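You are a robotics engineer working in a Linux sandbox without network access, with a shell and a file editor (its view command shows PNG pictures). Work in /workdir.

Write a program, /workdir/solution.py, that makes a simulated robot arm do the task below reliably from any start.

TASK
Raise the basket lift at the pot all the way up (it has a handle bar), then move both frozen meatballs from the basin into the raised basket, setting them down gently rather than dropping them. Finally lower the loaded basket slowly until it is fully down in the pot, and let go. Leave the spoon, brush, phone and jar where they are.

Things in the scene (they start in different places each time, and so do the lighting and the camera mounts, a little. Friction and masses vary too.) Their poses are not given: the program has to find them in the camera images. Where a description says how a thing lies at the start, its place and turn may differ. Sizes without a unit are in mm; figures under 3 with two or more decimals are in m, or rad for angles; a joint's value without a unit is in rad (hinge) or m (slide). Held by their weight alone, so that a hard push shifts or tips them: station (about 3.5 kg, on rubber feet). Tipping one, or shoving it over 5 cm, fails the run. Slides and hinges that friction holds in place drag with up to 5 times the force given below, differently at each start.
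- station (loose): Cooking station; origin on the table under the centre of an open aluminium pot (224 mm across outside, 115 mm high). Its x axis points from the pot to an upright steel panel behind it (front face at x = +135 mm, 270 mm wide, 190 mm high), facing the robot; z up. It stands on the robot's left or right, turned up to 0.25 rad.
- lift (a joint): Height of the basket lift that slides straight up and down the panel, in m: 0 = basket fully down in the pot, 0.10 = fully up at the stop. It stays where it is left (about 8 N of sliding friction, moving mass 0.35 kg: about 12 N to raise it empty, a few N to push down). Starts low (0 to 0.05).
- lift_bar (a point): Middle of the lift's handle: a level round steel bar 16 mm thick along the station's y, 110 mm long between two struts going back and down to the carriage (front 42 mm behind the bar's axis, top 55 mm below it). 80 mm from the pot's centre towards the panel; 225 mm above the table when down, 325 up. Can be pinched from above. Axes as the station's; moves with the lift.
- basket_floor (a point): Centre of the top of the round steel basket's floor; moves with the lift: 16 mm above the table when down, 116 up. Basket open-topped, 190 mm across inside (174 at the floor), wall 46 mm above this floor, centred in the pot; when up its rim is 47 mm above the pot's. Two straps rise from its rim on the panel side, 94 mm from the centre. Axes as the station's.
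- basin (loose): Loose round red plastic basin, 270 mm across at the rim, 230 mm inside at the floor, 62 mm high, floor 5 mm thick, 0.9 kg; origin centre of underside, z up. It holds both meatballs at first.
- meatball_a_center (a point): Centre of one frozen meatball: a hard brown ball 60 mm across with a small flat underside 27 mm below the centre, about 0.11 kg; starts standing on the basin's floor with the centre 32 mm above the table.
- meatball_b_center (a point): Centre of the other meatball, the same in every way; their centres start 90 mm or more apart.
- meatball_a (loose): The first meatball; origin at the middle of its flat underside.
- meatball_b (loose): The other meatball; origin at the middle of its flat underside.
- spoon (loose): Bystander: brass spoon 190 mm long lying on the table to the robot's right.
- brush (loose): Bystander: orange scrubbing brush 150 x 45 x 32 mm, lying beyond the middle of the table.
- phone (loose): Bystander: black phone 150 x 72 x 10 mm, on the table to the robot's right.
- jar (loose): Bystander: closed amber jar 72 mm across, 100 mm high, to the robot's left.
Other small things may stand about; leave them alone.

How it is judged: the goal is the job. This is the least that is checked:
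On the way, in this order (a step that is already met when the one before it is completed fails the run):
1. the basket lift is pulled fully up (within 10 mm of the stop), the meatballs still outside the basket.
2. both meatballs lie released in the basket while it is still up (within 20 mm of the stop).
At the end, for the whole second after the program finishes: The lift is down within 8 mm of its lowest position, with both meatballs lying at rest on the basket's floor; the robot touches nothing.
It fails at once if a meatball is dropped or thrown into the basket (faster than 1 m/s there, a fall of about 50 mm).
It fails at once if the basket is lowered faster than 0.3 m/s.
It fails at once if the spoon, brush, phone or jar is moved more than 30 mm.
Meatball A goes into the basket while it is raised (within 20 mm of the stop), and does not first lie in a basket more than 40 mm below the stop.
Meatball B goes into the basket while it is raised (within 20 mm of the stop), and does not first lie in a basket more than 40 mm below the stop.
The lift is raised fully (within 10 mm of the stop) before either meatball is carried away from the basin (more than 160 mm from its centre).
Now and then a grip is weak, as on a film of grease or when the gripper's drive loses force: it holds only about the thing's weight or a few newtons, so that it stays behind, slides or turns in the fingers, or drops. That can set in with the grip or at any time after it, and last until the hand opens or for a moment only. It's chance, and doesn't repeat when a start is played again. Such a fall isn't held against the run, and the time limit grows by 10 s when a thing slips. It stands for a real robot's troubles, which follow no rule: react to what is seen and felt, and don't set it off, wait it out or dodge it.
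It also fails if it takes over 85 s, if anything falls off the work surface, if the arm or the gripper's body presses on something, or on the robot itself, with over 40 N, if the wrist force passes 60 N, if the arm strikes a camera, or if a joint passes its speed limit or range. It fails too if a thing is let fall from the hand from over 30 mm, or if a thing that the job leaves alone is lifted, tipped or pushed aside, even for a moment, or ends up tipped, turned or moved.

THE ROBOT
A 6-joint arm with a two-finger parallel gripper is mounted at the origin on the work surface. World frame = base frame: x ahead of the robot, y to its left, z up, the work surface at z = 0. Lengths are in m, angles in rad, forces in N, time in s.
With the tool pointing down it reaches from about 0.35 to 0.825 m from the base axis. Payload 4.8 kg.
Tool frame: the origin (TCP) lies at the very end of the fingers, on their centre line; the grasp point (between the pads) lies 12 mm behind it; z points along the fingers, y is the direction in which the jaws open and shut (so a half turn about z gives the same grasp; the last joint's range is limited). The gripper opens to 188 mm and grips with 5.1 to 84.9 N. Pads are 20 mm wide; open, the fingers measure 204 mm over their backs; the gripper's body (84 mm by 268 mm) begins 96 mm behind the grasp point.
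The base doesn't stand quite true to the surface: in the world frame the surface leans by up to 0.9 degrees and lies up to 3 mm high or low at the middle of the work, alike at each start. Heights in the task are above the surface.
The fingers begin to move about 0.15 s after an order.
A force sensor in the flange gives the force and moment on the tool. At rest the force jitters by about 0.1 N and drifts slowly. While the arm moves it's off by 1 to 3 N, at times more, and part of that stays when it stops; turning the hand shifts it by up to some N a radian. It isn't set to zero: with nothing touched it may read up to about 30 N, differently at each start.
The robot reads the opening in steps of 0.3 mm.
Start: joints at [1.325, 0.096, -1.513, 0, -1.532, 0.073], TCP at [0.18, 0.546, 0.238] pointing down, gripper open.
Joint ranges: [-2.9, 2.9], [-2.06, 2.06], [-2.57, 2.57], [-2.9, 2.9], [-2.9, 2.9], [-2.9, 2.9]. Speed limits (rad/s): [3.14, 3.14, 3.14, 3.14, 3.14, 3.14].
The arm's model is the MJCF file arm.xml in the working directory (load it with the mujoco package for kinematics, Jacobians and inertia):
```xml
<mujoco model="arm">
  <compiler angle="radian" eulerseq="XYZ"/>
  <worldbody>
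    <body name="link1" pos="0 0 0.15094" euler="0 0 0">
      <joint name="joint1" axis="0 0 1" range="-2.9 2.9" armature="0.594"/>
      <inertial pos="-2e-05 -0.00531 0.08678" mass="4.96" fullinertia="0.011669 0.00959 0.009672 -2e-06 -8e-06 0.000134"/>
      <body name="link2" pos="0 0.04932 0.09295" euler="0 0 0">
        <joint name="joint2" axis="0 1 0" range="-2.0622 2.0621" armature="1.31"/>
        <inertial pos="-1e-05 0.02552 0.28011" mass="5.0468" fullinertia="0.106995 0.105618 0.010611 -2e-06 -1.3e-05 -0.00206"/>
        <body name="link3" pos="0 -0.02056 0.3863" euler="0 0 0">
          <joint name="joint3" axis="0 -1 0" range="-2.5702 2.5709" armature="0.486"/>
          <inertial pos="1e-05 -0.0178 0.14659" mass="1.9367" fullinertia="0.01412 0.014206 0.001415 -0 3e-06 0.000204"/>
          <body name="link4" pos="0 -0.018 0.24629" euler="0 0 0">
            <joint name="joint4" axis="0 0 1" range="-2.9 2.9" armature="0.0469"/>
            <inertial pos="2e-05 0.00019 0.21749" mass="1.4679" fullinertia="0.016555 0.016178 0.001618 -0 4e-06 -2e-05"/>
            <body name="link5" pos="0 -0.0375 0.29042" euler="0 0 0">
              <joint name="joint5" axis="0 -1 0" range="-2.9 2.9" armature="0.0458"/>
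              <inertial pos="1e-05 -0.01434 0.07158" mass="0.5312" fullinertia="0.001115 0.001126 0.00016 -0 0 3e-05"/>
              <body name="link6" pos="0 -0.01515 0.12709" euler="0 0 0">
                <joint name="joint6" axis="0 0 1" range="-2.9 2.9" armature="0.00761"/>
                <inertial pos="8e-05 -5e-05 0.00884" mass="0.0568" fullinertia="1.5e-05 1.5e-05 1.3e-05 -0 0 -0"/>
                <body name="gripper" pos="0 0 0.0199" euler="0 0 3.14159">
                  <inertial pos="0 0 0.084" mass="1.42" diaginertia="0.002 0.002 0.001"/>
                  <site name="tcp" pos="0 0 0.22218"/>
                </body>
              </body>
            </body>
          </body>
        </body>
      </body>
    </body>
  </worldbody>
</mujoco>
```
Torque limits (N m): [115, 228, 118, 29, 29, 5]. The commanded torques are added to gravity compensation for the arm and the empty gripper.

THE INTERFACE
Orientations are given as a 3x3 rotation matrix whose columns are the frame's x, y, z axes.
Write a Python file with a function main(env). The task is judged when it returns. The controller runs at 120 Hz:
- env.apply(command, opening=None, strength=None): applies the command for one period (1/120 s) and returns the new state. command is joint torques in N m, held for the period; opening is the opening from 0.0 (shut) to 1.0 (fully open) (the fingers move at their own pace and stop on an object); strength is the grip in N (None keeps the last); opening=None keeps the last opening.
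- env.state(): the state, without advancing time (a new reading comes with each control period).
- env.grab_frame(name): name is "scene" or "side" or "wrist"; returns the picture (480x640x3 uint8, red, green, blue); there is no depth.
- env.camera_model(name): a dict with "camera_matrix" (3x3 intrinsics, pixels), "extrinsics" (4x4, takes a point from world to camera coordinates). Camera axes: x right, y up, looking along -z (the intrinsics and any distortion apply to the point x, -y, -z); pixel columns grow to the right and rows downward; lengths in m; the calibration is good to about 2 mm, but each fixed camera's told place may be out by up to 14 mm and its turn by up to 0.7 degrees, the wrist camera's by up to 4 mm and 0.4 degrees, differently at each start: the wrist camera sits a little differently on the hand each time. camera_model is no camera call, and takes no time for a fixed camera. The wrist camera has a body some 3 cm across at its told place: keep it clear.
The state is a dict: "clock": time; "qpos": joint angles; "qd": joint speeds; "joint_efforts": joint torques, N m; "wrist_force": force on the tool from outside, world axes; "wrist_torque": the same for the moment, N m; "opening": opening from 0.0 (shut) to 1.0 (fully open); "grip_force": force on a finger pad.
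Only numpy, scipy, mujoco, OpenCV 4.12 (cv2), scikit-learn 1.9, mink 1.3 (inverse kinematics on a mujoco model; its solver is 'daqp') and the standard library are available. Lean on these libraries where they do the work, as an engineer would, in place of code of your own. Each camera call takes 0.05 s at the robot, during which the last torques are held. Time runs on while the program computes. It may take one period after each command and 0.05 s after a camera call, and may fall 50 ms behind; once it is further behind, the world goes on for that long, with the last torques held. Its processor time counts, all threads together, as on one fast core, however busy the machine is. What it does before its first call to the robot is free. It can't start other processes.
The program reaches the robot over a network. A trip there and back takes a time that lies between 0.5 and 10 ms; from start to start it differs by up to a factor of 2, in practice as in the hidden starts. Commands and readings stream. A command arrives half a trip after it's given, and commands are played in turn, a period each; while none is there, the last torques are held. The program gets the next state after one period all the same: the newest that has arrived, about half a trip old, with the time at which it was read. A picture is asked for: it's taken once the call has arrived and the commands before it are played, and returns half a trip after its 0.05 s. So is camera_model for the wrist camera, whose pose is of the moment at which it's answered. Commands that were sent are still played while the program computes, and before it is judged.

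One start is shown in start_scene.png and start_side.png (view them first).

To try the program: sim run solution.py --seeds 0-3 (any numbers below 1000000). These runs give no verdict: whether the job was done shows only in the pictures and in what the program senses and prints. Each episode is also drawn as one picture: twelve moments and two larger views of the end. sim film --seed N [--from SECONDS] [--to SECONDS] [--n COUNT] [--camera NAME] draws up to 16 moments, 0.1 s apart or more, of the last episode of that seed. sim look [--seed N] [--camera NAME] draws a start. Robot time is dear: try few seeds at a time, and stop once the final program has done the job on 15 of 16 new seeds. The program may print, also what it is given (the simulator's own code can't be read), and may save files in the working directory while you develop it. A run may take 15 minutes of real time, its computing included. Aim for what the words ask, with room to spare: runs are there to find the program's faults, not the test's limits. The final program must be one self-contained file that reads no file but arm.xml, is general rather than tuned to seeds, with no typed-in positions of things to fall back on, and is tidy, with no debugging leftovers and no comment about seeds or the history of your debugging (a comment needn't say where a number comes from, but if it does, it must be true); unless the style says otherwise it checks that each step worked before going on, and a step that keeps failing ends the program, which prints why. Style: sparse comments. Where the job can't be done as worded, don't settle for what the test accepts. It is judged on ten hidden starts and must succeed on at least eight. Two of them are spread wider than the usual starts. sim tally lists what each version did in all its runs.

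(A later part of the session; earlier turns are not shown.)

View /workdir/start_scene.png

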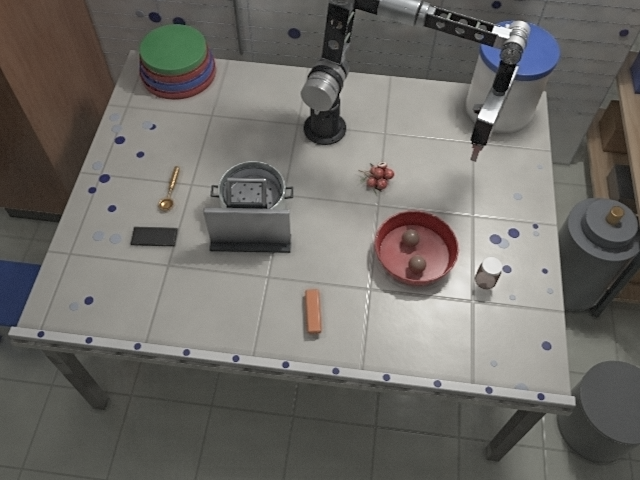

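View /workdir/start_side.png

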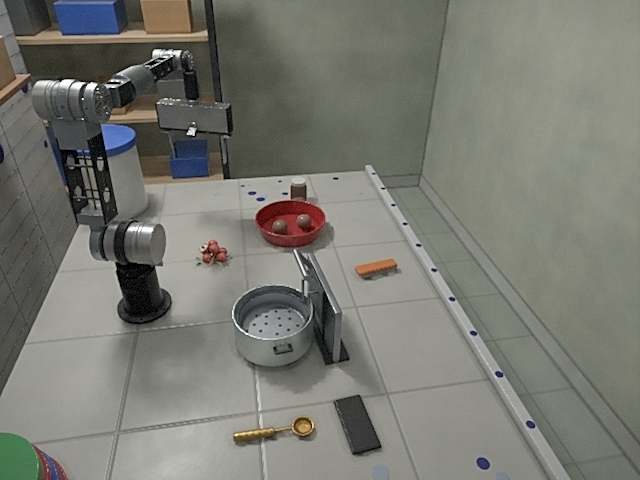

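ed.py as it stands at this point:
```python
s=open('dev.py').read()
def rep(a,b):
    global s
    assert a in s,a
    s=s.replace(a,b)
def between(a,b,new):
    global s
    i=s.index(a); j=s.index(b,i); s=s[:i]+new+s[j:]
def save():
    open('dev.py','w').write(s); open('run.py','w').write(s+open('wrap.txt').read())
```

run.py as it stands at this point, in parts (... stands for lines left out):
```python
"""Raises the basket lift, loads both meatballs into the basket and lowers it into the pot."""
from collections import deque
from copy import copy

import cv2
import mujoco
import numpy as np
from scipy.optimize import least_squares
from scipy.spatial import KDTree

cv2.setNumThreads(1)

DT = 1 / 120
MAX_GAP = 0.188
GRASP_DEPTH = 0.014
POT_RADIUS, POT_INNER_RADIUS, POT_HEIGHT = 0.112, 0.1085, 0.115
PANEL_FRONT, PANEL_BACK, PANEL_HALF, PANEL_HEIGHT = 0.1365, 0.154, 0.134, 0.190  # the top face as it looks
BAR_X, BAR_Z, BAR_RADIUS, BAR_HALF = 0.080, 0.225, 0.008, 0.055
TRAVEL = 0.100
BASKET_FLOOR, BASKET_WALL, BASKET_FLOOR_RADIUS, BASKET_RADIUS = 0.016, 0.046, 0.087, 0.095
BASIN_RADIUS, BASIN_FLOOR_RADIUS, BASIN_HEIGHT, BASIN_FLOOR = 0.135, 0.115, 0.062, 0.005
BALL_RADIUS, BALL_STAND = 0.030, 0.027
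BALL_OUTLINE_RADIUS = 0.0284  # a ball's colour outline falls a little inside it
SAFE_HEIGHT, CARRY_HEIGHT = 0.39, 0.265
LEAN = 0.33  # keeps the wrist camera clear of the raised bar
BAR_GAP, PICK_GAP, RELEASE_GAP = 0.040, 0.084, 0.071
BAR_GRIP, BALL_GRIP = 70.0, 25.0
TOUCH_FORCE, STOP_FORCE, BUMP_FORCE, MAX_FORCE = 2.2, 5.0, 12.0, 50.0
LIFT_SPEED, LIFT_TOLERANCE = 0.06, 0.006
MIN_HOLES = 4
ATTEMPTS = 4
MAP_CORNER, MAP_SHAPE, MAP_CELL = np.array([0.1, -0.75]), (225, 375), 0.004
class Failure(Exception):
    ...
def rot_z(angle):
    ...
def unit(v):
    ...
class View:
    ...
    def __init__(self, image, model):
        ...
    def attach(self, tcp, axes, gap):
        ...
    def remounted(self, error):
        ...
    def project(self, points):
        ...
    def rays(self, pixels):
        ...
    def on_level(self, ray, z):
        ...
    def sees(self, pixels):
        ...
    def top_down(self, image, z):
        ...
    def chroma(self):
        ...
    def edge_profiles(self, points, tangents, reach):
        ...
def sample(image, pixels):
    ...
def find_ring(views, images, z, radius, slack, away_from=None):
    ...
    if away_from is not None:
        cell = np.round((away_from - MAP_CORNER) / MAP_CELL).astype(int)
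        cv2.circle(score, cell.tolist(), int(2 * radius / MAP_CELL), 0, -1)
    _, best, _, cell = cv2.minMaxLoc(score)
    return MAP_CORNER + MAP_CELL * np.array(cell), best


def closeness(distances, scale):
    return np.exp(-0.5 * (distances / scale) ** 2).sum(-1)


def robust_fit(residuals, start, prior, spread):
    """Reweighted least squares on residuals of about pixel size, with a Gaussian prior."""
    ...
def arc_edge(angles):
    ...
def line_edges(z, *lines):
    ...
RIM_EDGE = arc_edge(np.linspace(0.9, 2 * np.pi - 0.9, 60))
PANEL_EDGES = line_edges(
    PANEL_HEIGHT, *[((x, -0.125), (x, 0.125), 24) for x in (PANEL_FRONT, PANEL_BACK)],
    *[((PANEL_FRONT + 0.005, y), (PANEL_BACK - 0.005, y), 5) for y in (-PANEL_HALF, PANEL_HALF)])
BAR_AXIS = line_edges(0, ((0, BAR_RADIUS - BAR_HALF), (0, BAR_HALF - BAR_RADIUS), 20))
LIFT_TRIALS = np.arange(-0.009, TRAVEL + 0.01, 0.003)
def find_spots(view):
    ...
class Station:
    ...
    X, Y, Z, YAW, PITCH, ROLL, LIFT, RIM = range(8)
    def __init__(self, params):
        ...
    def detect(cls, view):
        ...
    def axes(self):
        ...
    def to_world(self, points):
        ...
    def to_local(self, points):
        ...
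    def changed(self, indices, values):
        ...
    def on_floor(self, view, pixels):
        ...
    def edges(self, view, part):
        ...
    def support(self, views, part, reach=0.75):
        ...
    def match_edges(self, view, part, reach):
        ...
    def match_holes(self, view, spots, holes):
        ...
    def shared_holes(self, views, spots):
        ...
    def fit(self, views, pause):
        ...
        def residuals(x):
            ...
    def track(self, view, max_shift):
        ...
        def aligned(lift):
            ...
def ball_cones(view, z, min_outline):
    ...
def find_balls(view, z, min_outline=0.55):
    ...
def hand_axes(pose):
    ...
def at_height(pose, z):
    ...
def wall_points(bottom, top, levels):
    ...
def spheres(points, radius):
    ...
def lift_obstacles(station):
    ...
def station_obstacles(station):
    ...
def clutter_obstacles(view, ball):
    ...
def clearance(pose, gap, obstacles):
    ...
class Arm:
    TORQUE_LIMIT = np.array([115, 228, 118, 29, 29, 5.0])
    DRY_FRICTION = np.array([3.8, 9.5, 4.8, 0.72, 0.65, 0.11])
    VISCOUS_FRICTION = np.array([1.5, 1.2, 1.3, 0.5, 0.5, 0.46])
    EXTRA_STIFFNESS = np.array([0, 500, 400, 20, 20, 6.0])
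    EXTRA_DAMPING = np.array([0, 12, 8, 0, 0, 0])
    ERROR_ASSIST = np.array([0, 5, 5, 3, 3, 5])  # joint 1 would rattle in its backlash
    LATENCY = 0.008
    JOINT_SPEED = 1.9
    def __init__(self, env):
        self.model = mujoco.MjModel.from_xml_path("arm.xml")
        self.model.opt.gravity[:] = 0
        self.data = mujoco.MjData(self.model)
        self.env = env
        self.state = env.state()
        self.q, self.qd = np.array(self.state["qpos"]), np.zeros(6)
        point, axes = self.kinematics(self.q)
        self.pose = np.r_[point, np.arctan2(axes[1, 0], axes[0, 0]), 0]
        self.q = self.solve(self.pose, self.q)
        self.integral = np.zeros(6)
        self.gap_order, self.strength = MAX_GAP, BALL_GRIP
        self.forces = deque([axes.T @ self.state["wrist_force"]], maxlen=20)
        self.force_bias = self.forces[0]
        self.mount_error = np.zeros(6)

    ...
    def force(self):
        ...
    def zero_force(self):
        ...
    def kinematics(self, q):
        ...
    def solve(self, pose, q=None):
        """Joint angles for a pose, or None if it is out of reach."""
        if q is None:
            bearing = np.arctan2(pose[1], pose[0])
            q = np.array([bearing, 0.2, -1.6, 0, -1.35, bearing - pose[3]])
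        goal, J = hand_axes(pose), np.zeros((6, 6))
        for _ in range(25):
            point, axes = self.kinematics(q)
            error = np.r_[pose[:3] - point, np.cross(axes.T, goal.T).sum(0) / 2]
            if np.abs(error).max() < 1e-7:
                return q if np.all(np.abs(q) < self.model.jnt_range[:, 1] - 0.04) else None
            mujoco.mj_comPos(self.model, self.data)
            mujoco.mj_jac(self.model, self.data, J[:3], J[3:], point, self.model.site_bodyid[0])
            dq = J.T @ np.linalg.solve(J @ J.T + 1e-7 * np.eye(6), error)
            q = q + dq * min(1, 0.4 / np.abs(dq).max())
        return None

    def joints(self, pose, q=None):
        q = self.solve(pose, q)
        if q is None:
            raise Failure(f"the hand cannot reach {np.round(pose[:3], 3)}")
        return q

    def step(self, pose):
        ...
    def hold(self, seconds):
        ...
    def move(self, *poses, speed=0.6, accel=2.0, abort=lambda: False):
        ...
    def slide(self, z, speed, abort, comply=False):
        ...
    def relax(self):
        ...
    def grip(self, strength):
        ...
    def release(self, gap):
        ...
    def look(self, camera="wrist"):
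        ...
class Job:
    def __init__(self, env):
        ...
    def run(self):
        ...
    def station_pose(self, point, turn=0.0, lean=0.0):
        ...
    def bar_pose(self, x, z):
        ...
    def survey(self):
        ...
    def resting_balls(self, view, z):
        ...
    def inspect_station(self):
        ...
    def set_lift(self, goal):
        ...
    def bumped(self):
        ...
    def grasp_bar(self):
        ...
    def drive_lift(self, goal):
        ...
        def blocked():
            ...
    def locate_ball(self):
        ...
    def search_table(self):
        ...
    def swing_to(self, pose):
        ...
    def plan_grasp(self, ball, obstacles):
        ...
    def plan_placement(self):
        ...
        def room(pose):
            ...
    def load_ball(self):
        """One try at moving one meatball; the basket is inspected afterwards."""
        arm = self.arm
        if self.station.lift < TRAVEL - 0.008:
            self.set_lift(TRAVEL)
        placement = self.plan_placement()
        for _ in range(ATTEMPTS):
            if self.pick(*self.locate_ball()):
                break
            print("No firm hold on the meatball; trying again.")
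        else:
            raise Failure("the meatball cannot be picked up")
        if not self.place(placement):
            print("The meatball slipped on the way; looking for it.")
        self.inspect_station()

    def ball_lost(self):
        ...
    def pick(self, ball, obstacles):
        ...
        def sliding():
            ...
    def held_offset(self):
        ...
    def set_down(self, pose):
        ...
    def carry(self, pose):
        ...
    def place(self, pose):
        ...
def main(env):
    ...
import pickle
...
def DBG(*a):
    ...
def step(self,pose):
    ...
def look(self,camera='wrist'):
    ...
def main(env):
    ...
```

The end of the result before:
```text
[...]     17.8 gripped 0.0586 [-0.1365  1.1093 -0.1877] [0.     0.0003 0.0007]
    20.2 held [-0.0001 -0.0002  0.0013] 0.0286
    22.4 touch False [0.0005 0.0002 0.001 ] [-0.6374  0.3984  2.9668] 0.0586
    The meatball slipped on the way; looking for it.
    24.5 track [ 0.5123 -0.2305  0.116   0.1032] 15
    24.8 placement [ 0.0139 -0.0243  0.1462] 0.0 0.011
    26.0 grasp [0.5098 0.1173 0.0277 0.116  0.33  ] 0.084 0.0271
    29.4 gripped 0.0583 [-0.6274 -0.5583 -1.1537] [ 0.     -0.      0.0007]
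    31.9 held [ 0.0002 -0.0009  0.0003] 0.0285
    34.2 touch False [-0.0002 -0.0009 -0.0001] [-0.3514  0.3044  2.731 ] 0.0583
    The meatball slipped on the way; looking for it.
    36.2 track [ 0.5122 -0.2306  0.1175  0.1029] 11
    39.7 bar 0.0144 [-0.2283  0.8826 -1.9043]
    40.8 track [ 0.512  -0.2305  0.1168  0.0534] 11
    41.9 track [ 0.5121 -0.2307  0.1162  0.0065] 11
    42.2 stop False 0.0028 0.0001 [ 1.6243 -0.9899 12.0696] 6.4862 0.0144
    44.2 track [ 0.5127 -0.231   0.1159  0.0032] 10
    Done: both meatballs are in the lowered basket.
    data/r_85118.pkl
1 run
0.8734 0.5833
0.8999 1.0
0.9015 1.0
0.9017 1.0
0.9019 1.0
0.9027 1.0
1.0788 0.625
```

```bash
cd /workdir; python - <<'E'
from ed import *
rep('''        if not self.place(placement):
            print("The meatball slipped on the way; looking for it.")
''','''        self.place(placement)
''')
save()
E
cat > inj.txt <<'E'

_J=[]; _done=set(); _in=[None]
_carry,_drive,_step2=Job.carry,Job.drive_lift,Arm.step
def carry(self,pose):
    _J[:]=[self]; _in[0]='carry'; r=_carry(self,pose); _in[0]=None; return r
def drive(self,goal):
    if MODE=='bar' and goal not in _done: _done.add(goal); self.arm.strength=5.1; self.arm.gap_order=0 if goal else .02; self.arm.hold(.25)
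    return _drive(self,goal)
_t=[None]
def step2(self,pose):
    if MODE=='drop' and _in[0] and _t[0] is None and np.linalg.norm(_J[0].station.to_local(pose[:3])[:2])<DIST: _t[0]=self.state['clock']; DBG('INJECT')
    if _t[0] and self.state['clock']<_t[0]+.2: self.gap_order=.066 if self.state['clock']<_t[0]+.12 else 0
    _step2(self,pose)
Job.carry,Job.drive_lift,Arm.step=carry,drive,step2
E
(cat run.py inj.txt; echo "MODE='bar'") > f1.py; (cat run.py inj.txt; echo "MODE='drop';DIST=.36") > f2.py; sim run f1.py --seeds 139 | grep -v ' ball '; sim run f2.py --seeds 116
```

```text
seed 139: ran (58.15 s, 0.16 s of it while the program computed)
  peaks (forces smoothed over 0.04 s; joint_speed as a share of its limit): {'wrist_N': 23.61, 'joint_speed': 0.63}
  printed:
    0.6 coarse [ 0.432 -0.186] 0.565 [0.612 0.098] 0.7043
    6.4 fit [ 0.4406 -0.1746  0.0003 -0.2111  0.0066  0.      0.0505  0.1082] [ 0.0034 -0.0001 -0.     -0.0024  0.0003  0.0002] 17 18 [0.8985 0.9443 0.8636]
    8.4 bar 0.0147 [-0.1076 -0.1882  0.541 ]
    9.2 blocked early -0.0277 [-0.9633  0.683  -6.5876] 0.0119
    10.9 track [ 0.4405 -0.1745 -0.2106  0.0493] 18
    The lift is at 0.049 m, short of its stop.
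    14.2 bar 0.0147 [-2.7605  0.6827  1.3972]
    15.3 track [ 0.441  -0.1743 -0.2127  0.0947] 17
    15.9 stop False 0.0021 0.0001 [  0.3802   0.865  -21.3737] 16.3773 0.0147
    17.4 track [ 0.4408 -0.1743 -0.2116  0.1017] 18
    17.4 placement [-0.0403 -0.0242  0.1447] 0.5 0.0125
    19.3 basin [0.624 0.11 ] 0.9258
    19.3 grasp [ 0.6031  0.0637  0.0323 -1.4116  0.33  ] 0.084 0.0217
    23.6 gripped 0.0583 [ 0.6202  0.0483 -0.1953] [-0.0001  0.0005  0.0009]
    27.3 held [ 0.0004  0.0002 -0.0023] 0.0281
    29.2 touch False [-0.0003 -0.0009  0.0057] [-0.7274  0.9056  2.2869] 0.0583
    31.2 track [ 0.4408 -0.1741 -0.2118  0.1014] 14
    31.4 placement [0.0043 0.0277 0.1444] 0.25 0.0114
    32.9 basin [0.624 0.11 ] 0.9264
    32.9 grasp [0.6589 0.1503 0.0323 0.3882 0.33  ] 0.084 0.022
    36.2 gripped 0.0586 [0.5183 0.3757 0.458 ] [0.0001 0.0001 0.0009]
    38.7 held [0.0004 0.0002 0.0041] 0.029
    40.7 touch False [ 0.0003 -0.0009  0.0069] [-0.9456  0.4312  2.6653] 0.0586
    42.7 track [ 0.4408 -0.1741 -0.2125  0.1004] 9
    46.4 bar 0.0147 [ 0.0637 -0.1034 -1.1262]
    47.7 track [ 0.4411 -0.1742 -0.2135  0.1012] 9
    47.7 slip -0.0483
    49.5 track [ 0.4409 -0.1743 -0.211   0.1006] 9
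    The lift is at 0.101 m, short of its stop.
    51.8 bar 0.0147 [-2.4496  0.7735  0.1867]
    52.9 track [ 0.441  -0.1745 -0.2115  0.0534] 8
    54.0 track [ 0.4409 -0.1749 -0.2129  0.0071] 9
    54.4 stop False 0.0006 -0.0009 [-3.6939  1.8541 12.0159] 6.7605 0.0147
    56.2 track [ 0.4405 -0.1747 -0.2112  0.0006] 9
    Done: both meatballs are in the lowered basket.
    data/r_92924.pkl
seed 139 drawn, picture: /workdir/pics/film_19_139.png
1 run
seed 116: ran (59.14 s, 0.17 s of it while the program computed)
  peaks (forces smoothed over 0.04 s; joint_speed as a share of its limit): {'wrist_N': 23.62, 'joint_speed': 0.61}
  printed:
    0.6 coarse [ 0.472 -0.302] 0.6929 [0.556 0.23 ] 0.7461
    6.7 fit [ 0.4705 -0.2978 -0.0005  0.2217  0.0067 -0.0021  0.0328  0.108 ] [-0.0034  0.0019 -0.     -0.0004  0.0008  0.0019] 18 18 [0.9826 0.9773 0.7962]
    8.7 bar 0.0147 [ 0.3364  0.1571 -0.6516]
    9.5 track [ 0.4702 -0.2969  0.2211  0.0615] 18
    10.4 track [ 0.4702 -0.2969  0.2209  0.0944] 18
    10.9 stop False 0.0011 0.0005 [  0.9367  -0.5717 -21.7121] 16.5069 0.0147
    12.6 track [ 0.4703 -0.2974  0.2222  0.1005] 18
    12.6 placement [-0.0403  0.0242  0.1435] -0.5 0.0126
    14.2 basin [0.548 0.234] 0.8926
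    14.2 ball [0.4991 0.2301 0.0315] 0.9434 1.0
    14.2 ball [0.5892 0.2254 0.0315] 0.938 1.0
    14.2 grasp [0.4991 0.2301 0.0315 0.2222 0.33  ] 0.084 0.0272
    15.5 ball [0.4991 0.2293 0.0315] 0.9409 1.0
    15.5 ball [0.5892 0.2247 0.0315] 0.9545 1.0
    15.8 ball [0.4991 0.2293 0.0315] 0.9427 1.0
    15.8 ball [0.5893 0.2247 0.0315] 0.955 1.0
    17.6 gripped 0.0583 [-0.3035 -0.5732 -0.4946] [-0.0002  0.0003  0.0007]
    19.0 INJECT
    The meatball slipped on the way; looking for it.
    21.8 track [ 0.4702 -0.2977  0.2219  0.1008] 18
    21.8 placement [-0.0403  0.0242  0.1438] -0.5 0.0126
    23.6 basin [0.548 0.234] 0.9171
    23.6 ball [0.5891 0.2254 0.0315] 0.9376 1.0
    23.6 grasp [0.5891 0.2254 0.0315 0.2219 0.33  ] 0.084 0.0305
    24.9 ball [0.5893 0.2249 0.0315] 0.92 1.0
    25.1 ball [0.5893 0.2248 0.0315] 0.9177 1.0
    27.0 gripped 0.0586 [ 0.2799 -0.2029  0.0139] [0.     0.     0.0007]
    29.9 ball [ 0.4265 -0.2811  0.1886] 0.987 0.6667
    29.9 held [ 0.0003 -0.0005 -0.0019] 0.0281
    32.0 touch False [-0.0002 -0.0008  0.002 ] [-0.9346 -0.1304  2.4569] 0.0586
    34.0 track [ 0.4702 -0.2977  0.2229  0.1011] 15
    34.0 ball [ 0.4256 -0.2817  0.1436] 0.9361 1.0
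    34.3 ball [ 0.4257 -0.2817  0.1436] 0.9342 1.0
    34.3 placement [ 0.0139 -0.0243  0.1441] 0.0 0.0108
    36.1 basin [0.548 0.234] 0.9168
    36.3 ball [ 0.8206 -0.0038  0.0295] 1.0166 0.625
    36.3 ball [0.6406 0.5276 0.0295] 0.9247 0.6667
    36.5 ball [ 0.3257 -0.2611  0.0295] 0.9278 1.0
    36.5 ball [ 0.4442 -0.1687  0.0295] 1.0223 1.0
    36.5 ball [0.2024 0.184  0.0295] 0.8374 0.625
    39.1 ball [ 0.3206 -0.2604  0.0295] 0.9519 1.0
    39.1 grasp [ 0.3206 -0.2604  0.0295  0.0729  0.33  ] 0.084 0.0207
    40.8 ball [ 0.3202 -0.2607  0.0295] 0.961 1.0
    41.0 ball [ 0.3201 -0.2607  0.0295] 0.9588 1.0
    42.9 gripped 0.0586 [ 0.472  -0.3218 -0.0393] [0.0005 0.0004 0.0008]
    45.1 ball [ 0.4873 -0.3171  0.1886] 1.0187 0.625
    45.1 held [-0.0007  0.      0.0047] 0.029
    47.1 touch False [ 0.0003 -0.0004  0.0066] [-0.3431 -0.4327  2.3164] 0.0586
    49.3 track [ 0.4704 -0.2977  0.223   0.1004] 10
    49.3 ball [ 0.4259 -0.2821  0.1429] 0.9473 1.0
    49.3 ball [ 0.4897 -0.3182  0.1429] 0.944 1.0
    49.5 ball [ 0.4259 -0.2823  0.1429] 0.9475 1.0
    49.5 ball [ 0.4897 -0.3182  0.1429] 0.9445 1.0
    52.8 bar 0.0147 [ 0.0373  0.4581 -1.2163]
    53.9 track [ 0.4701 -0.2969  0.221   0.0522] 12
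    55.0 track [ 0.47   -0.297   0.2215  0.0068] 12
    55.4 stop False 0.0004 -0.0002 [-1.6639  1.5935 11.4976] 6.1647 0.0147
    57.3 track [ 0.4702 -0.2978  0.2221  0.001 ] 9
    57.3 ball [ 0.4258 -0.2823  0.0435] 0.9458 1.0
    57.3 ball [ 0.4895 -0.3186  0.0435] 0.9443 1.0
    57.5 ball [ 0.4258 -0.2825  0.0435] 0.9441 1.0
    57.5 ball [ 0.4895 -0.3185  0.0435] 0.9428 1.0
    Done: both meatballs are in the lowered basket.
    data/r_29940.pkl
seed 116 drawn, picture: /workdir/pics/film_20_116.png
1 run
```

View /workdir/pics/film_20_116.png

```bash
cd /workdir; sed -n '/^class Job/,$p' dev.py
```

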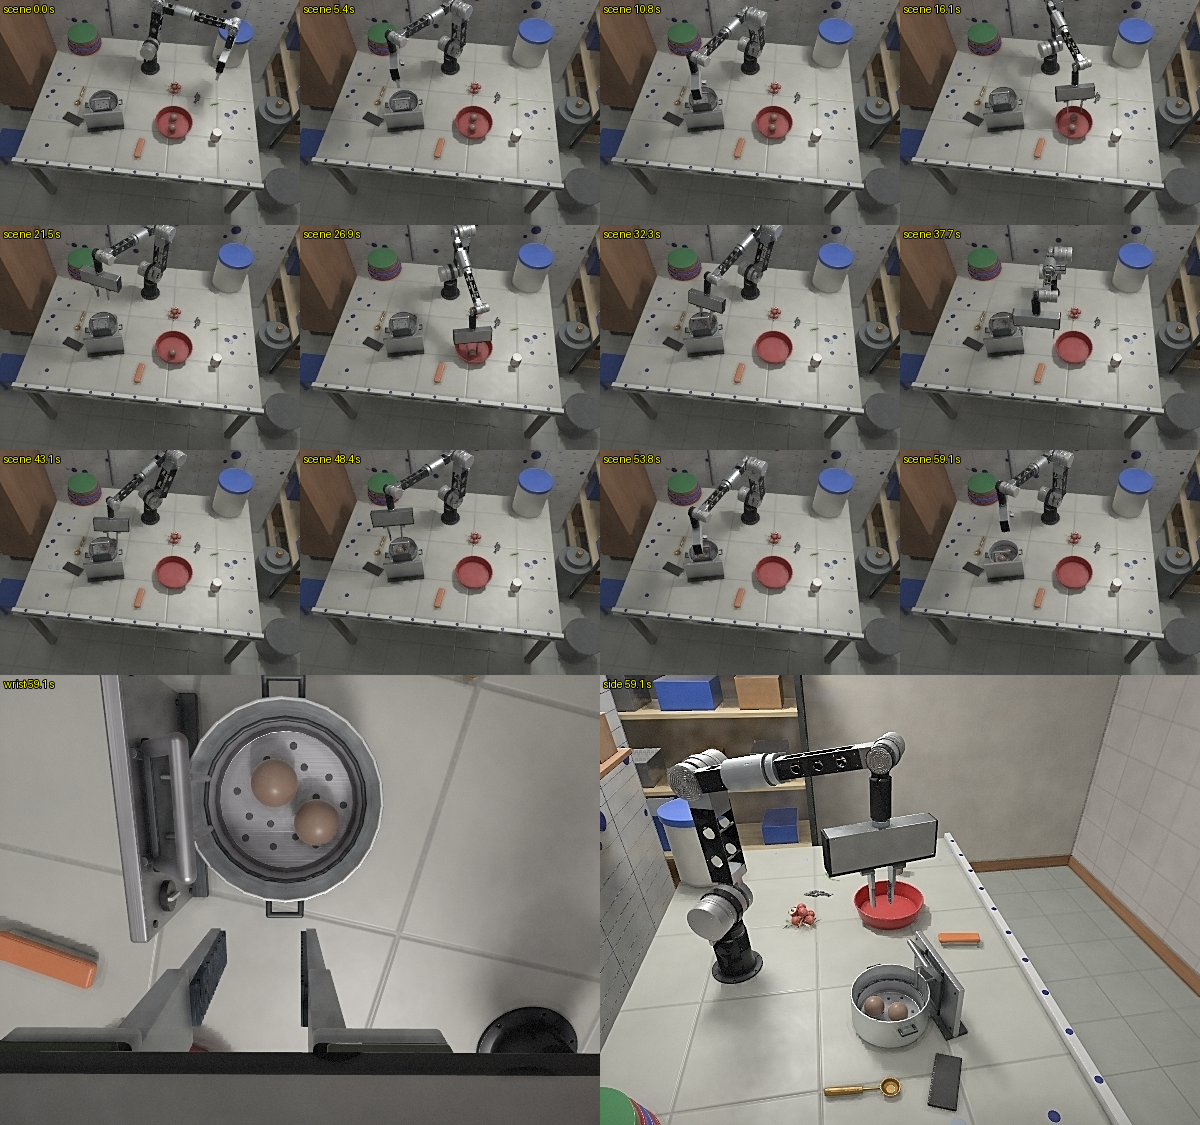

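```text
class Job:
    def __init__(self, env):
        self.arm = Arm(env)
        self.station = self.basin = self.first_views = None
        self.loaded = []

    def run(self):
        self.survey()
        self.set_lift(TRAVEL)
        for _ in range(2 + ATTEMPTS):
            self.load_ball()
            if len(self.loaded) == 2:
                break
        else:
            raise Failure("the meatballs keep failing to reach the basket")
        self.set_lift(0.0)
        if len(self.loaded) != 2:
            raise Failure("the lowered basket does not show both meatballs")

    def station_pose(self, point, turn=0.0, lean=0.0):
        return np.r_[self.station.to_world(point), self.station.yaw + turn, lean]

    def bar_pose(self, x, z):
        """A pose with the jaws across the bar."""
        return self.station_pose([x, 0, z], np.copysign(np.pi / 2, self.station.params[Station.Y]))

    def survey(self):
        arm = self.arm
        self.first_views = {camera: arm.look(camera) for camera in ("scene", "side")}
        fixed = self.first_views.values()
        self.basin, basin_score = find_ring(fixed, [100 * v.chroma()[0] for v in fixed], BASIN_HEIGHT, BASIN_RADIUS, 0.024)
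        pot, pot_score = find_ring(fixed, [v.gray for v in fixed], POT_HEIGHT, POT_INNER_RADIUS, 0.024, self.basin)
        DBG('coarse', pot, pot_score, self.basin, basin_score)
        if min(pot_score, basin_score) < 0.25:
            raise Failure("the fixed cameras do not show both the pot and the basin")
        arm.move(at_height(arm.pose, SAFE_HEIGHT), np.r_[pot, SAFE_HEIGHT, 0, 0])
        for attempt in range(ATTEMPTS):
            views = [arm.look()]
            self.station = Station.detect(views[0])
            for x in (-0.05, 0.03):
                arm.move(self.bar_pose(x, SAFE_HEIGHT - 0.03))
                views.append(arm.look())
            mount_error = self.station.fit(views, pause=lambda: arm.hold(2 * DT))
            if mount_error is not None:
                arm.mount_error = mount_error
                return
            arm.move(self.station_pose([0.02 * attempt, 0, SAFE_HEIGHT + 0.03]))
        raise Failure("the station does not match what the wrist camera sees")

    def resting_balls(self, view, z):
        """The meatballs in view, watched for a while if they are still rolling."""
        balls = find_balls(view, z)
        for _ in range(12 if balls else 0):
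            self.arm.hold(0.1)
            before, balls = balls, find_balls(self.arm.look(), z)
            if all(any(np.linalg.norm(ball - old) < 0.001 for old in before) for ball in balls):
                break
        return balls

    def inspect_station(self):
        """Measures the lift and finds the meatballs in the basket."""
        arm, station = self.arm, self.station
        for attempt in range(ATTEMPTS):
            # Keeps the hand's turn, and puts the fingers beside the line of sight to the basket.
            turn = np.clip(arm.pose[3] - station.yaw, -np.pi / 2, np.pi / 2)
            point = rot_z(turn) @ [-0.06, 0, SAFE_HEIGHT] + [-0.01 * attempt, 0, 0.01 * attempt]
            arm.move(at_height(arm.pose, max(arm.pose[2], SAFE_HEIGHT - 0.03)), self.station_pose(point, turn))
            view = arm.look()
            if station.track(view, max_shift=0.03):
                balls = self.resting_balls(view, station.table + BASKET_FLOOR + station.lift + BALL_STAND)
                self.loaded = [b for b in balls if np.linalg.norm(station.to_local(b)[:2]) < BASKET_FLOOR_RADIUS]
                return
        raise Failure("the basket cannot be made out in the wrist camera")

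    def set_lift(self, goal):
        arm, station = self.arm, self.station
        for _ in range(ATTEMPTS):
            stop_felt = self.grasp_bar() and self.drive_lift(goal)
            arm.relax()
            arm.release(BAR_GAP)
            arm.move(at_height(arm.pose, arm.pose[2] + 0.035), speed=0.2)
            self.inspect_station()
            if abs(np.clip(station.lift, 0, TRAVEL) - goal) < LIFT_TOLERANCE * (1 if stop_felt else 0.5):
                return
            print(f"The lift is at {station.lift:.3f} m, short of its stop.")
        raise Failure(f"the lift stays at {station.lift:.3f} m instead of {goal:.3f} m")

    def bumped(self):
        return np.linalg.norm(self.arm.force) > BUMP_FORCE

    def grasp_bar(self):
        arm = self.arm
        grasp = self.bar_pose(BAR_X, BAR_Z + self.station.lift - 0.005)
        arm.gap_order = BAR_GAP
        arm.move(at_height(grasp, grasp[2] + 0.042), speed=0.35)
        arm.zero_force()
        if not arm.move(grasp, speed=0.12, abort=self.bumped):
            return False
        arm.zero_force()
        arm.grip(BAR_GRIP)
        DBG('bar', arm.gap, arm.force)
        return abs(arm.gap - 2 * BAR_RADIUS) < 0.005

    def drive_lift(self, goal):
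        """Slides the held bar until the stop is felt; gives up as soon as the grip slips."""
        arm, station = self.arm, self.station
        sign = 1 if goal > 0 else -1
        start_z, start_lift, held_gap = arm.point[2], station.lift, arm.gap
        drags = []

        def blocked():
            drag = -sign * arm.force[2]
            if abs(arm.point[2] - start_z) > 0.002:
                drags.append(drag)
            risen = len(drags) > 30 and drag > np.percentile(drags[-120:-20], 60) + STOP_FORCE
            return risen or np.linalg.norm(arm.force) > MAX_FORCE or arm.gap < held_gap - 0.003

        end, slip = start_z + goal - start_lift, 0.0
        near = end - sign * 0.005
        stages = max(0, int(np.ceil(sign * (near - start_z) / 0.05)))
        for z in np.linspace(start_z, near, stages + 1)[1:]:
            if not arm.slide(z, LIFT_SPEED, blocked, comply=True):
                DBG('blocked early', arm.point[2] - end, arm.force, arm.gap)
                return False
            if station.track(arm.look(), max_shift=0.006):
                slip = arm.point[2] - start_z - (station.lift - start_lift)
                if abs(slip) > 0.007:
                    DBG('slip', slip)
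                    return False
        r = arm.slide(end + slip + sign * 0.007, 0.015, blocked, comply=True)
        DBG('stop', r, arm.point[2] - end, slip, arm.force, np.median(drags), arm.gap)
        return not r and arm.gap > held_gap - 0.003

    def locate_ball(self):
        """A meatball outside the basket, and the obstacles around it."""
        arm, table = self.arm, self.station.table
        above = np.r_[self.basin - 0.02 * unit(self.basin), SAFE_HEIGHT, np.arctan2(self.basin[1], self.basin[0]), 0]
        arm.move(at_height(arm.pose, SAFE_HEIGHT), above)
        view = arm.look()
        centre, score = find_ring([view], [100 * view.chroma()[0]], table + BASIN_HEIGHT, BASIN_RADIUS, MAP_CELL)
        if score > 0.3:
            self.basin = centre
        DBG('basin', centre, score)
        wall = wall_points((BASIN_FLOOR_RADIUS, BASIN_FLOOR), (BASIN_RADIUS, BASIN_HEIGHT), 4)
        obstacles = np.vstack([station_obstacles(self.station), spheres(wall + np.r_[self.basin, table], 0.003)])
        balls = [b for b in find_balls(view, table + BASIN_FLOOR + BALL_STAND)
                 if np.linalg.norm(b[:2] - self.basin) < BASIN_FLOOR_RADIUS]
        if balls:
            balls.sort(key=lambda b: np.linalg.norm(self.station.to_local(b)))
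            return balls[0], np.vstack([obstacles, spheres(balls[1:], BALL_RADIUS)])
        ball, view = self.search_table()
        return ball, np.vstack([obstacles, clutter_obstacles(view, ball)])

    def search_table(self):
        """Finds a dropped meatball: where a fixed camera hints at one, else around the station."""
        arm, z = self.arm, self.station.table + BALL_RADIUS
        arm.gap_order = MAX_GAP
        spots = []
        for camera, first in self.first_views.items():
            view = arm.look(camera)
            change = cv2.blur(np.abs(view.gray - first.gray), (7, 7))
            spots += [b for b in find_balls(view, z) if sample(change, view.project(b)[None, None]) > 15]
        spots += [self.station.to_world([x, y, 0]) for x, y in ((0, 0.2), (-0.15, 0), (0, -0.2), (0.2, 0))]
        for spot in spots + [self.basin]:
            bearing, distance = np.arctan2(spot[1], spot[0]), np.hypot(*spot[:2])
            if abs(bearing) > 1.4 or distance > 0.9:
                continue
            self.swing_to(np.r_[spot[:2] * np.clip(distance, 0.32, 0.7) / distance, SAFE_HEIGHT, bearing, 0])
            view = arm.look()
            for ball in find_balls(view, z, min_outline=0.85):
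                if np.linalg.norm(self.station.to_local(ball)[:2]) > POT_RADIUS:
                    return ball, view
        raise Failure("a meatball is neither in the basin, in the basket nor in sight on the table")

    def swing_to(self, pose):
        """Travels around the base, where a straight line might pass too near it."""
        middle = (self.arm.pose + pose) / 2
        middle[:2] = unit(middle[:2]) * max(np.hypot(*middle[:2]), 0.4)
        self.arm.move(middle, pose)

    def plan_grasp(self, ball, obstacles):
        """The reachable pose and finger gap with most room, turned as little as possible."""
        options = []
        for turn in np.arange(-3.0, 3.01, 0.15):
            pose = np.r_[ball, self.station.yaw + turn, LEAN]
            for gap, cost in ((PICK_GAP, 0), (RELEASE_GAP, 0.008)):
                room = clearance(pose, gap, obstacles)
                if room > 0:
                    options.append((min(room, 0.02) - 0.004 * abs(turn) - cost, pose, gap))
        for _, pose, gap in sorted(options, key=lambda option: -option[0]):
            descent = [at_height(pose, z) for z in np.linspace(pose[2], CARRY_HEIGHT, 6)]
            if all(self.arm.solve(p) is not None and clearance(p, gap, obstacles) > 0 for p in descent):
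                DBG('grasp', pose, gap, clearance(pose, gap, obstacles))
                return pose, gap
        raise Failure(f"there is no room or reach to grasp the meatball at {np.round(ball, 3)}")

    def plan_placement(self):
        """The pose in the basket with most room; the first meatball leaves space for the second."""
        obstacles = np.vstack([lift_obstacles(self.station), spheres(self.loaded, BALL_RADIUS)])
        z = BASKET_FLOOR + self.station.lift + BALL_STAND
        radii, bearings = [0.047], [-2.6, 2.6]
        if self.loaded:
            x, y, _ = self.station.to_local(self.loaded[0])
            radii, bearings = [0.028, 0.036, 0.044, 0.051, 0.058], np.arctan2(-y, -x) + np.linspace(-1.5, 1.5, 13)

        def room(pose):
            around_ball = np.linalg.norm(obstacles[:, :3] - pose[:3], axis=1) - obstacles[:, 3] - BALL_RADIUS
            return min(around_ball.min(), clearance(pose, RELEASE_GAP, obstacles),
                       clearance(at_height(pose, pose[2] + 0.06), RELEASE_GAP, obstacles))

        best = max((self.station_pose([r * np.cos(a), r * np.sin(a), z], turn, LEAN)
                    for r in radii for a in bearings for turn in (0, -0.25, 0.25, -0.5, 0.5)), key=room)
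        DBG('placement', self.station.to_local(best[:3]), best[3] - self.station.yaw, room(best))
        return best

    def load_ball(self):
        """One try at moving one meatball; the basket is inspected afterwards."""
        arm = self.arm
        if self.station.lift < TRAVEL - 0.008:
            self.set_lift(TRAVEL)
        placement = self.plan_placement()
        for _ in range(ATTEMPTS):
            if self.pick(*self.locate_ball()):
                break
            print("No firm hold on the meatball; trying again.")
        else:
            raise Failure("the meatball cannot be picked up")
        self.place(placement)
        self.inspect_station()

    def ball_lost(self):
        return self.arm.gap < 1.2 * BALL_RADIUS

    def pick(self, ball, obstacles):
        arm = self.arm
        grasp, gap = self.plan_grasp(ball, obstacles)
        hover = ball[2] + 0.09
        arm.gap_order = 0.12
        arm.move(at_height(grasp, CARRY_HEIGHT), at_height(grasp, hover))
        seen = [b for b in self.resting_balls(arm.look(), ball[2]) if np.linalg.norm(b - ball) < BALL_RADIUS]
        if not seen:
            return False
        ball = seen[0]
        if np.linalg.norm(ball - grasp[:3]) > 0.005:
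            grasp, gap = self.plan_grasp(ball, obstacles)
        grasp[:3] = ball
        arm.gap_order = gap
        arm.move(at_height(grasp, hover))
        arm.zero_force()
        if not arm.move(grasp, speed=0.15, abort=self.bumped):
            return False
        arm.grip(BALL_GRIP)
        held_gap = arm.gap
        DBG('gripped', arm.gap, arm.force, arm.point - ball)

        def sliding():
            return arm.gap < held_gap - 0.001

        if abs(held_gap - 2 * BALL_RADIUS) < 0.006:
            arm.move(at_height(grasp, ball[2] + 0.025), speed=0.12, abort=sliding)
            if not sliding():
                return True
            arm.move(at_height(grasp, arm.pose[2] - 0.005), speed=0.05, abort=self.bumped)
        arm.release(gap)
        return False

    def held_offset(self):
        """Where the meatball sits relative to the grasp point; it may have slid in the fingers."""
        arm = self.arm
        view = arm.look()
        for axis, spread in ball_cones(view, arm.pose[2] - 0.01, min_outline=0.3):
            offset = view.origin + axis * BALL_OUTLINE_RADIUS / spread - arm.point
            DBG('held', offset, spread * np.linalg.norm(arm.point - view.origin))
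            if np.linalg.norm(offset) < 1.5 * BALL_RADIUS:
                return offset
        # Unseen: a narrowed gap means that it hangs from the fingertips.
        beyond_tips = np.sqrt(max(0, BALL_RADIUS ** 2 - (arm.gap / 2 + 0.0015) ** 2))
        return np.array([0, 0, -GRASP_DEPTH - beyond_tips if beyond_tips else 0])

    def set_down(self, pose):
        """Lowers the meatball onto the basket's floor; False if something is in the way."""
        arm = self.arm
        arm.zero_force()
        if not arm.move(at_height(pose, arm.pose[2] - 0.005), at_height(pose, pose[2] + 0.009), speed=0.07, accel=0.3,
                        abort=lambda: arm.force[2] > 2.5 * TOUCH_FORCE or self.ball_lost()):
            return False
        arm.zero_force()
        # The touch must be light: a few newtons push the lift down.
        r = arm.slide(pose[2] - 0.008, 0.018, lambda: arm.force[2] > TOUCH_FORCE or self.ball_lost())
        DBG('touch', r, arm.point - pose[:3], arm.force, arm.gap)
        return True

    def carry(self, pose):
        """Brings the meatball over its place from the robot's side of the handle; False if it is lost."""
        arm = self.arm
        x, y, _ = self.station.to_local(arm.pose[:3])
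        behind_handle = x > 0.05 and abs(y) < 0.22
        height = SAFE_HEIGHT + 0.01 if behind_handle else CARRY_HEIGHT
        gate = np.r_[self.station.to_world([-0.04, np.clip(y, -0.2, 0.2), height]), pose[3:]]
        return arm.move(at_height(arm.pose, height), gate, at_height(pose, height - 0.01),
                        at_height(pose, pose[2] + 0.055), abort=self.ball_lost)

    def place(self, pose):
        arm = self.arm
        for _ in range(ATTEMPTS):
            if self.carry(pose) and self.set_down(pose - np.r_[self.held_offset(), 0, 0]):
                break
            if self.ball_lost():
                print("The meatball slipped on the way; looking for it.")
                break
            print("Something is in the way in the basket; looking again.")
            self.inspect_station()
            pose = self.plan_placement()
        else:
            raise Failure("the meatball cannot be set down in the basket")
        arm.release(RELEASE_GAP)
        arm.move(at_height(arm.pose, arm.pose[2] + 0.035), speed=0.15)


def main(env):
    job = Job(env)
    try:
        job.run()
        print("Done: both meatballs are in the lowered basket.")
    except Failure as failure:
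        print(f"Stopped: {failure}.")
    job.arm.hold(0.3)
```

```bash
cd /workdir; cp run.py old.py; python - <<'E'
from ed import *
import re,ed
rep("import mujoco\n","import mink\nimport mujoco\n")
between("        goal, J = hand_axes(pose)","    def joints",'''        axes = hand_axes(pose)
        self.ik_task.set_target(mink.SE3.from_rotation_and_translation(
            mink.SO3.from_matrix(axes), pose[:3] + GRASP_DEPTH * axes[:, 2]))
        for _ in range(25):
            self.ik.update(q)
            dq = mink.solve_ik(self.ik, [self.ik_task], 1.0, "daqp", damping=1e-7, limits=[])
            largest = np.abs(dq).max()
            q = q + dq * 0.4 / max(largest, 0.4)
            if largest < 1e-4:
                reached = np.abs(self.ik_task.compute_error(self.ik)).max() < 1e-3
                return q if reached and np.all(np.abs(q) < self.model.jnt_range[:, 1] - 0.04) else None
        return None

''')
rep("        self.env = env\n",'''        self.ik = mink.Configuration(self.model)
        self.ik_task = mink.FrameTask("tcp", "site", position_cost=1.0, orientation_cost=1.0)
        self.env = env
''')
rep('''        self.basin, basin_score = find_ring(fixed, [100 * v.chroma()[0] for v in fixed], BASIN_HEIGHT, BASIN_RADIUS, 0.024)
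''','''        self.basin, basin_score = find_basin(fixed, 0.0, 0.024)
''')
rep("find_ring([view], [100 * view.chroma()[0]], table + BASIN_HEIGHT, BASIN_RADIUS, MAP_CELL)","find_basin([view], table, MAP_CELL)")
rep("def closeness",'''def find_basin(views, table, slack):
    return find_ring(views, [100 * view.chroma()[0] for view in views], table + BASIN_HEIGHT, BASIN_RADIUS, slack)


def closeness''')
rep('''        arm.move(at_height(arm.pose, SAFE_HEIGHT), np.r_[pot, SAFE_HEIGHT, 0, 0])
        for attempt in range(ATTEMPTS):
''','''        for attempt in range(ATTEMPTS):
            shift = 0.012 * attempt
            arm.move(at_height(arm.pose, SAFE_HEIGHT), np.r_[pot + shift, SAFE_HEIGHT, 0, 0])
''')
rep("self.bar_pose(x, SAFE_HEIGHT - 0.03)","self.bar_pose(x - shift, SAFE_HEIGHT - 0.03)")
rep("            arm.move(self.station_pose([0.02 * attempt, 0, SAFE_HEIGHT + 0.03]))\n","")
rep('''            stop_felt = self.grasp_bar() and self.drive_lift(goal)
''','''            bar_z = station.table + BAR_Z + station.lift
            stop_felt = self.grasp_bar() and self.drive_lift(goal)
''')
rep('''            arm.move(at_height(arm.pose, arm.pose[2] + 0.035), speed=0.2)
''','''            highest_bar_z = arm.pose[2] if stop_felt else max(arm.pose[2], bar_z)
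            arm.move(at_height(arm.pose, highest_bar_z + 0.035), speed=0.2)
''')
rep('''            print(f"The lift is at {station.lift:.3f} m, short of its stop.")''','''            print("The lift is short of its stop; trying again.")''')
rep('''< BASKET_FLOOR_RADIUS]
                return
''','''< BASKET_FLOOR_RADIUS]
                print(f"Lift at {1000 * station.lift:.0f} mm with {len(self.loaded)} of 2 meatballs.")
                return
''')
rep("        r = arm.slide(end + slip","        stopped = not arm.slide(end + slip"); rep("return not r and","return stopped and")
rep("pose[2] + 0.009), speed=0.07, accel=0.3,\n                        abort","pose[2] + 0.014), speed=0.07,\n                        accel=0.3, abort")
rep("r = arm.slide(pose[2] - 0.008","arm.slide(pose[2] - 0.007")
rep("pose[2] + 0.055), abort=self.ball_lost)","pose[2] + 0.058), speed=0.4, accel=1.2, abort=self.ball_lost)")
rep('''        obstacles = np.vstack([station_obstacles(self.station), spheres(wall + np.r_[self.basin, table], 0.003)])
''','''        robot_base = spheres(np.linspace((0, 0, 0), (0, 0, 0.5), 8), 0.14)
        obstacles = np.vstack([station_obstacles(self.station), robot_base,
                               spheres(wall + np.r_[self.basin, table], 0.003)])
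''')
rep("            # Keeps the hand's turn, and puts the fingers beside the line of sight to the basket.\n","")
save()
open('solution.py','w').write(re.sub(r'(?m)^ *DBG\(.*\n','',ed.s))
E
cat > t7.py <<'E'
import old,solution as S,numpy as np,pickle,time,glob
class E:
    def state(s): return {'qpos':np.array([1.325,.096,-1.513,0,-1.532,.073]),'wrist_force':np.zeros(3)}
a,b=old.Arm(E()),S.Arm(E()); r=np.random.default_rng(0); bad=0;n=0;T=0
for i in range(600):
    d,az=r.uniform(.3,.8),r.uniform(-1,1); p=np.r_[d*np.cos(az),d*np.sin(az),r.uniform(.03,.4),r.uniform(-2.5,2.5),r.choice([0,.33])]
    x=a.solve(p); t=time.time(); y=b.solve(p); T+=time.time()-t
    n+=x is not None
    if (x is None)!=(y is None) or (x is not None and abs(x-y).max()>1e-5): bad+=1; print(p,x,y)
print(n,bad,T/600)
L=pickle.load(open('data/r_29940.pkl','rb'))[0]; q=b.q; t=time.time()
for l in L: q=b.joints(l[1:6],q)
print((time.time()-t)/len(L))
for z in (.33,.36,.39): print(z,max(d for d in np.arange(.6,.9,.005) if b.solve(np.r_[d,0,z,1.57,0]) is not None))
E
OMP_NUM_THREADS=1 python t7.py; grep -n DBG solution.py; awk 'length>120' solution.py; wc -l solution.py; sed -n 1,100p solution.py
```

```text
567 0 0.0002718520164489746
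9.892866948835375e-05
0.33 0.8100000000000002
0.36 0.7900000000000001
0.39 0.7750000000000001
937 solution.py
"""Raises the basket lift, loads both meatballs into the basket and lowers it into the pot."""
from collections import deque
from copy import copy

import cv2
import mink
import mujoco
import numpy as np
from scipy.optimize import least_squares
from scipy.spatial import KDTree

cv2.setNumThreads(1)

DT = 1 / 120
MAX_GAP = 0.188
GRASP_DEPTH = 0.014

POT_RADIUS, POT_INNER_RADIUS, POT_HEIGHT = 0.112, 0.1085, 0.115
PANEL_FRONT, PANEL_BACK, PANEL_HALF, PANEL_HEIGHT = 0.1365, 0.154, 0.134, 0.190  # the top face as it looks
BAR_X, BAR_Z, BAR_RADIUS, BAR_HALF = 0.080, 0.225, 0.008, 0.055
TRAVEL = 0.100
BASKET_FLOOR, BASKET_WALL, BASKET_FLOOR_RADIUS, BASKET_RADIUS = 0.016, 0.046, 0.087, 0.095
BASIN_RADIUS, BASIN_FLOOR_RADIUS, BASIN_HEIGHT, BASIN_FLOOR = 0.135, 0.115, 0.062, 0.005
BALL_RADIUS, BALL_STAND = 0.030, 0.027
BALL_OUTLINE_RADIUS = 0.0284  # a ball's colour outline falls a little inside it

SAFE_HEIGHT, CARRY_HEIGHT = 0.39, 0.265
LEAN = 0.33  # keeps the wrist camera clear of the raised bar
BAR_GAP, PICK_GAP, RELEASE_GAP = 0.040, 0.084, 0.071
BAR_GRIP, BALL_GRIP = 70.0, 25.0
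TOUCH_FORCE, STOP_FORCE, BUMP_FORCE, MAX_FORCE = 2.2, 5.0, 12.0, 50.0
LIFT_SPEED, LIFT_TOLERANCE = 0.06, 0.006
MIN_HOLES = 4
ATTEMPTS = 4

MAP_CORNER, MAP_SHAPE, MAP_CELL = np.array([0.1, -0.75]), (225, 375), 0.004


class Failure(Exception):
    pass


def rot_z(angle):
    c, s = np.cos(angle), np.sin(angle)
    return np.array([[c, -s, 0], [s, c, 0], [0, 0, 1.0]])


def unit(v):
    return v / np.linalg.norm(v, axis=-1, keepdims=True)


# ---------------------------------------------------------------- vision

class View:
    """A picture with its camera. Wrist views also know the hand's axes and what the hand hides."""

    def __init__(self, image, model):
        self.image = image
        self.gray = cv2.cvtColor(image, cv2.COLOR_RGB2GRAY).astype(np.float32)
        E = np.diag([1.0, -1.0, -1.0]) @ np.array(model["extrinsics"], float)[:3]
        self.P = np.array(model["camera_matrix"], float) @ E[:, :3]
        self.origin = -E[:, :3].T @ E[:, 3]
        self.hand_axes = None
        self.clear = np.pad(np.ones(np.subtract(self.gray.shape, 8), np.uint8), 4)

    def attach(self, tcp, axes, gap):
        self.hand_axes = axes
        parts = [[(x, y, z) for x in (-0.03, 0.033) for y in (-0.134, 0.134) for z in (-0.12, -0.15)]]
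        for side in (-1, 1):
            parts.append([(x * width, side * (gap / 2 + y), z)
                          for z, width, back in ((0.005, 0.015, 0.012), (-0.11, 0.02, 0.03))
                          for x in (-1, 1) for y in (-0.005, back)])
        for corners in parts:
            pixels = self.project(tcp + np.array(corners) @ axes.T)
            cv2.fillConvexPoly(self.clear, cv2.convexHull(pixels.astype(np.int32)), 0)

    def remounted(self, error):
        """This view with the camera shifted and turned on the hand."""
        view = copy(self)
        view.origin = self.origin + self.hand_axes @ error[:3]
        view.P = self.P @ cv2.Rodrigues(self.hand_axes @ error[3:])[0]
        return view

    def project(self, points):
        p = (points - self.origin) @ self.P.T
        return p[..., :2] / np.maximum(p[..., 2:], 1e-3)

    def rays(self, pixels):
        return unit(np.column_stack([pixels, np.ones(len(pixels))]) @ np.linalg.inv(self.P).T)

    def on_level(self, ray, z):
        return self.origin + ray * (z - self.origin[2]) / ray[2]

    def sees(self, pixels):
        return sample(self.clear, pixels[None])[0] > 0

    def top_down(self, image, z):
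        H = self.P @ np.column_stack([[MAP_CELL, 0, 0], [0, MAP_CELL, 0], np.r_[MAP_CORNER, z] - self.origin])
        return cv2.warpPerspective(image, H, MAP_SHAPE, flags=cv2.INTER_LINEAR | cv2.WARP_INVERSE_MAP,
                                   borderMode=cv2.BORDER_REPLICATE)
```

```bash
cd /workdir; sim run solution.py --seeds 200-203
```

```text
seed 200: ran (47.2 s, 0.22 s of it while the program computed)
  peaks (forces smoothed over 0.04 s; joint_speed as a share of its limit): {'wrist_N': 23.69, 'joint_speed': 0.61}
  printed:
    Lift at 102 mm with 0 of 2 meatballs.
    Lift at 102 mm with 1 of 2 meatballs.
    Lift at 102 mm with 2 of 2 meatballs.
    Lift at 1 mm with 2 of 2 meatballs.
    Done: both meatballs are in the lowered basket.
seed 201: ran (47.91 s, 0.22 s of it while the program computed)
  peaks (forces smoothed over 0.04 s; joint_speed as a share of its limit): {'wrist_N': 22.99, 'joint_speed': 0.6}
  printed:
    Lift at 102 mm with 0 of 2 meatballs.
    Lift at 102 mm with 1 of 2 meatballs.
    Lift at 102 mm with 2 of 2 meatballs.
    Lift at 3 mm with 2 of 2 meatballs.
    Done: both meatballs are in the lowered basket.
seed 202: ran (47.61 s, 0.18 s of it while the program computed)
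  peaks (forces smoothed over 0.04 s; joint_speed as a share of its limit): {'wrist_N': 23.72, 'joint_speed': 0.62}
  printed:
    Lift at 101 mm with 0 of 2 meatballs.
    Lift at 101 mm with 1 of 2 meatballs.
    Lift at 101 mm with 2 of 2 meatballs.
    Lift at 0 mm with 2 of 2 meatballs.
    Done: both meatballs are in the lowered basket.
seed 203: ran (51.4 s, 0.17 s of it while the program computed)
  peaks (forces smoothed over 0.04 s; joint_speed as a share of its limit): {'wrist_N': 23.52, 'joint_speed': 0.63}
  printed:
    Lift at 103 mm with 0 of 2 meatballs.
    Lift at 103 mm with 1 of 2 meatballs.
    Lift at 104 mm with 2 of 2 meatballs.
    Lift at 4 mm with 2 of 2 meatballs.
    Done: both meatballs are in the lowered basket.
seed 200 drawn, picture: /workdir/pics/film_24_200.png
seed 201 drawn, picture: /workdir/pics/film_24_201.png
seed 202 drawn, picture: /workdir/pics/film_24_202.png
seed 203 drawn, picture: /workdir/pics/film_24_203.png
4 run
```

```bash
cd /workdir; sim run solution.py --seeds 204-209
```

```text
seed 204: ran (48.73 s, 0.17 s of it while the program computed)
  peaks (forces smoothed over 0.04 s; joint_speed as a share of its limit): {'wrist_N': 23.76, 'joint_speed': 0.63}
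  printed:
    Lift at 101 mm with 0 of 2 meatballs.
    Lift at 101 mm with 1 of 2 meatballs.
    Lift at 101 mm with 2 of 2 meatballs.
    Lift at 0 mm with 2 of 2 meatballs.
    Done: both meatballs are in the lowered basket.
seed 205: ran (48.84 s, 0.23 s of it while the program computed)
  peaks (forces smoothed over 0.04 s; joint_speed as a share of its limit): {'wrist_N': 20.54, 'joint_speed': 0.63}
  printed:
    Lift at 104 mm with 0 of 2 meatballs.
    Lift at 103 mm with 1 of 2 meatballs.
    Lift at 103 mm with 2 of 2 meatballs.
    Lift at 3 mm with 2 of 2 meatballs.
    Done: both meatballs are in the lowered basket.
seed 206: ran (47.36 s, 0.21 s of it while the program computed)
  peaks (forces smoothed over 0.04 s; joint_speed as a share of its limit): {'wrist_N': 24.06, 'joint_speed': 0.6}
  printed:
    Lift at 103 mm with 0 of 2 meatballs.
    Lift at 102 mm with 1 of 2 meatballs.
    Lift at 102 mm with 2 of 2 meatballs.
    Lift at 3 mm with 2 of 2 meatballs.
    Done: both meatballs are in the lowered basket.
seed 207: ran (48.13 s, 0.17 s of it while the program computed)
  peaks (forces smoothed over 0.04 s; joint_speed as a share of its limit): {'wrist_N': 23.78, 'joint_speed': 0.64}
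  printed:
    Lift at 102 mm with 0 of 2 meatballs.
    Lift at 102 mm with 1 of 2 meatballs.
    Lift at 102 mm with 2 of 2 meatballs.
    Lift at 0 mm with 2 of 2 meatballs.
    Done: both meatballs are in the lowered basket.
seed 208: ran (48.72 s, 0.17 s of it while the program computed)
  peaks (forces smoothed over 0.04 s; joint_speed as a share of its limit): {'wrist_N': 23.79, 'joint_speed': 0.62}
  printed:
    Lift at 102 mm with 0 of 2 meatballs.
    Lift at 103 mm with 1 of 2 meatballs.
    Lift at 102 mm with 2 of 2 meatballs.
    Lift at 2 mm with 2 of 2 meatballs.
    Done: both meatballs are in the lowered basket.
seed 209: ran (19.84 s, 0.17 s of it while the program computed)
  peaks (forces smoothed over 0.04 s; joint_speed as a share of its limit): {'wrist_N': 20.33, 'joint_speed': 0.59}
  printed:
    Lift at -2 mm with 0 of 2 meatballs.
    The lift is short of its stop; trying again.
    Lift at -3 mm with 0 of 2 meatballs.
    The lift is short of its stop; trying again.
    Lift at -3 mm with 0 of 2 meatballs.
    The lift is short of its stop; trying again.
    Lift at -3 mm with 0 of 2 meatballs.
    The lift is short of its stop; trying again.
    Stopped: the lift stays at -0.003 m instead of 0.100 m.
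seed 204 drawn, picture: /workdir/pics/film_30_204.png
seed 205 drawn, picture: /workdir/pics/film_30_205.png
seed 206 drawn, picture: /workdir/pics/film_30_206.png
seed 207 drawn, picture: /workdir/pics/film_30_207.png
seed 208 drawn, picture: /workdir/pics/film_30_208.png
seed 209 drawn, picture: /workdir/pics/film_30_209.png
6 run
```

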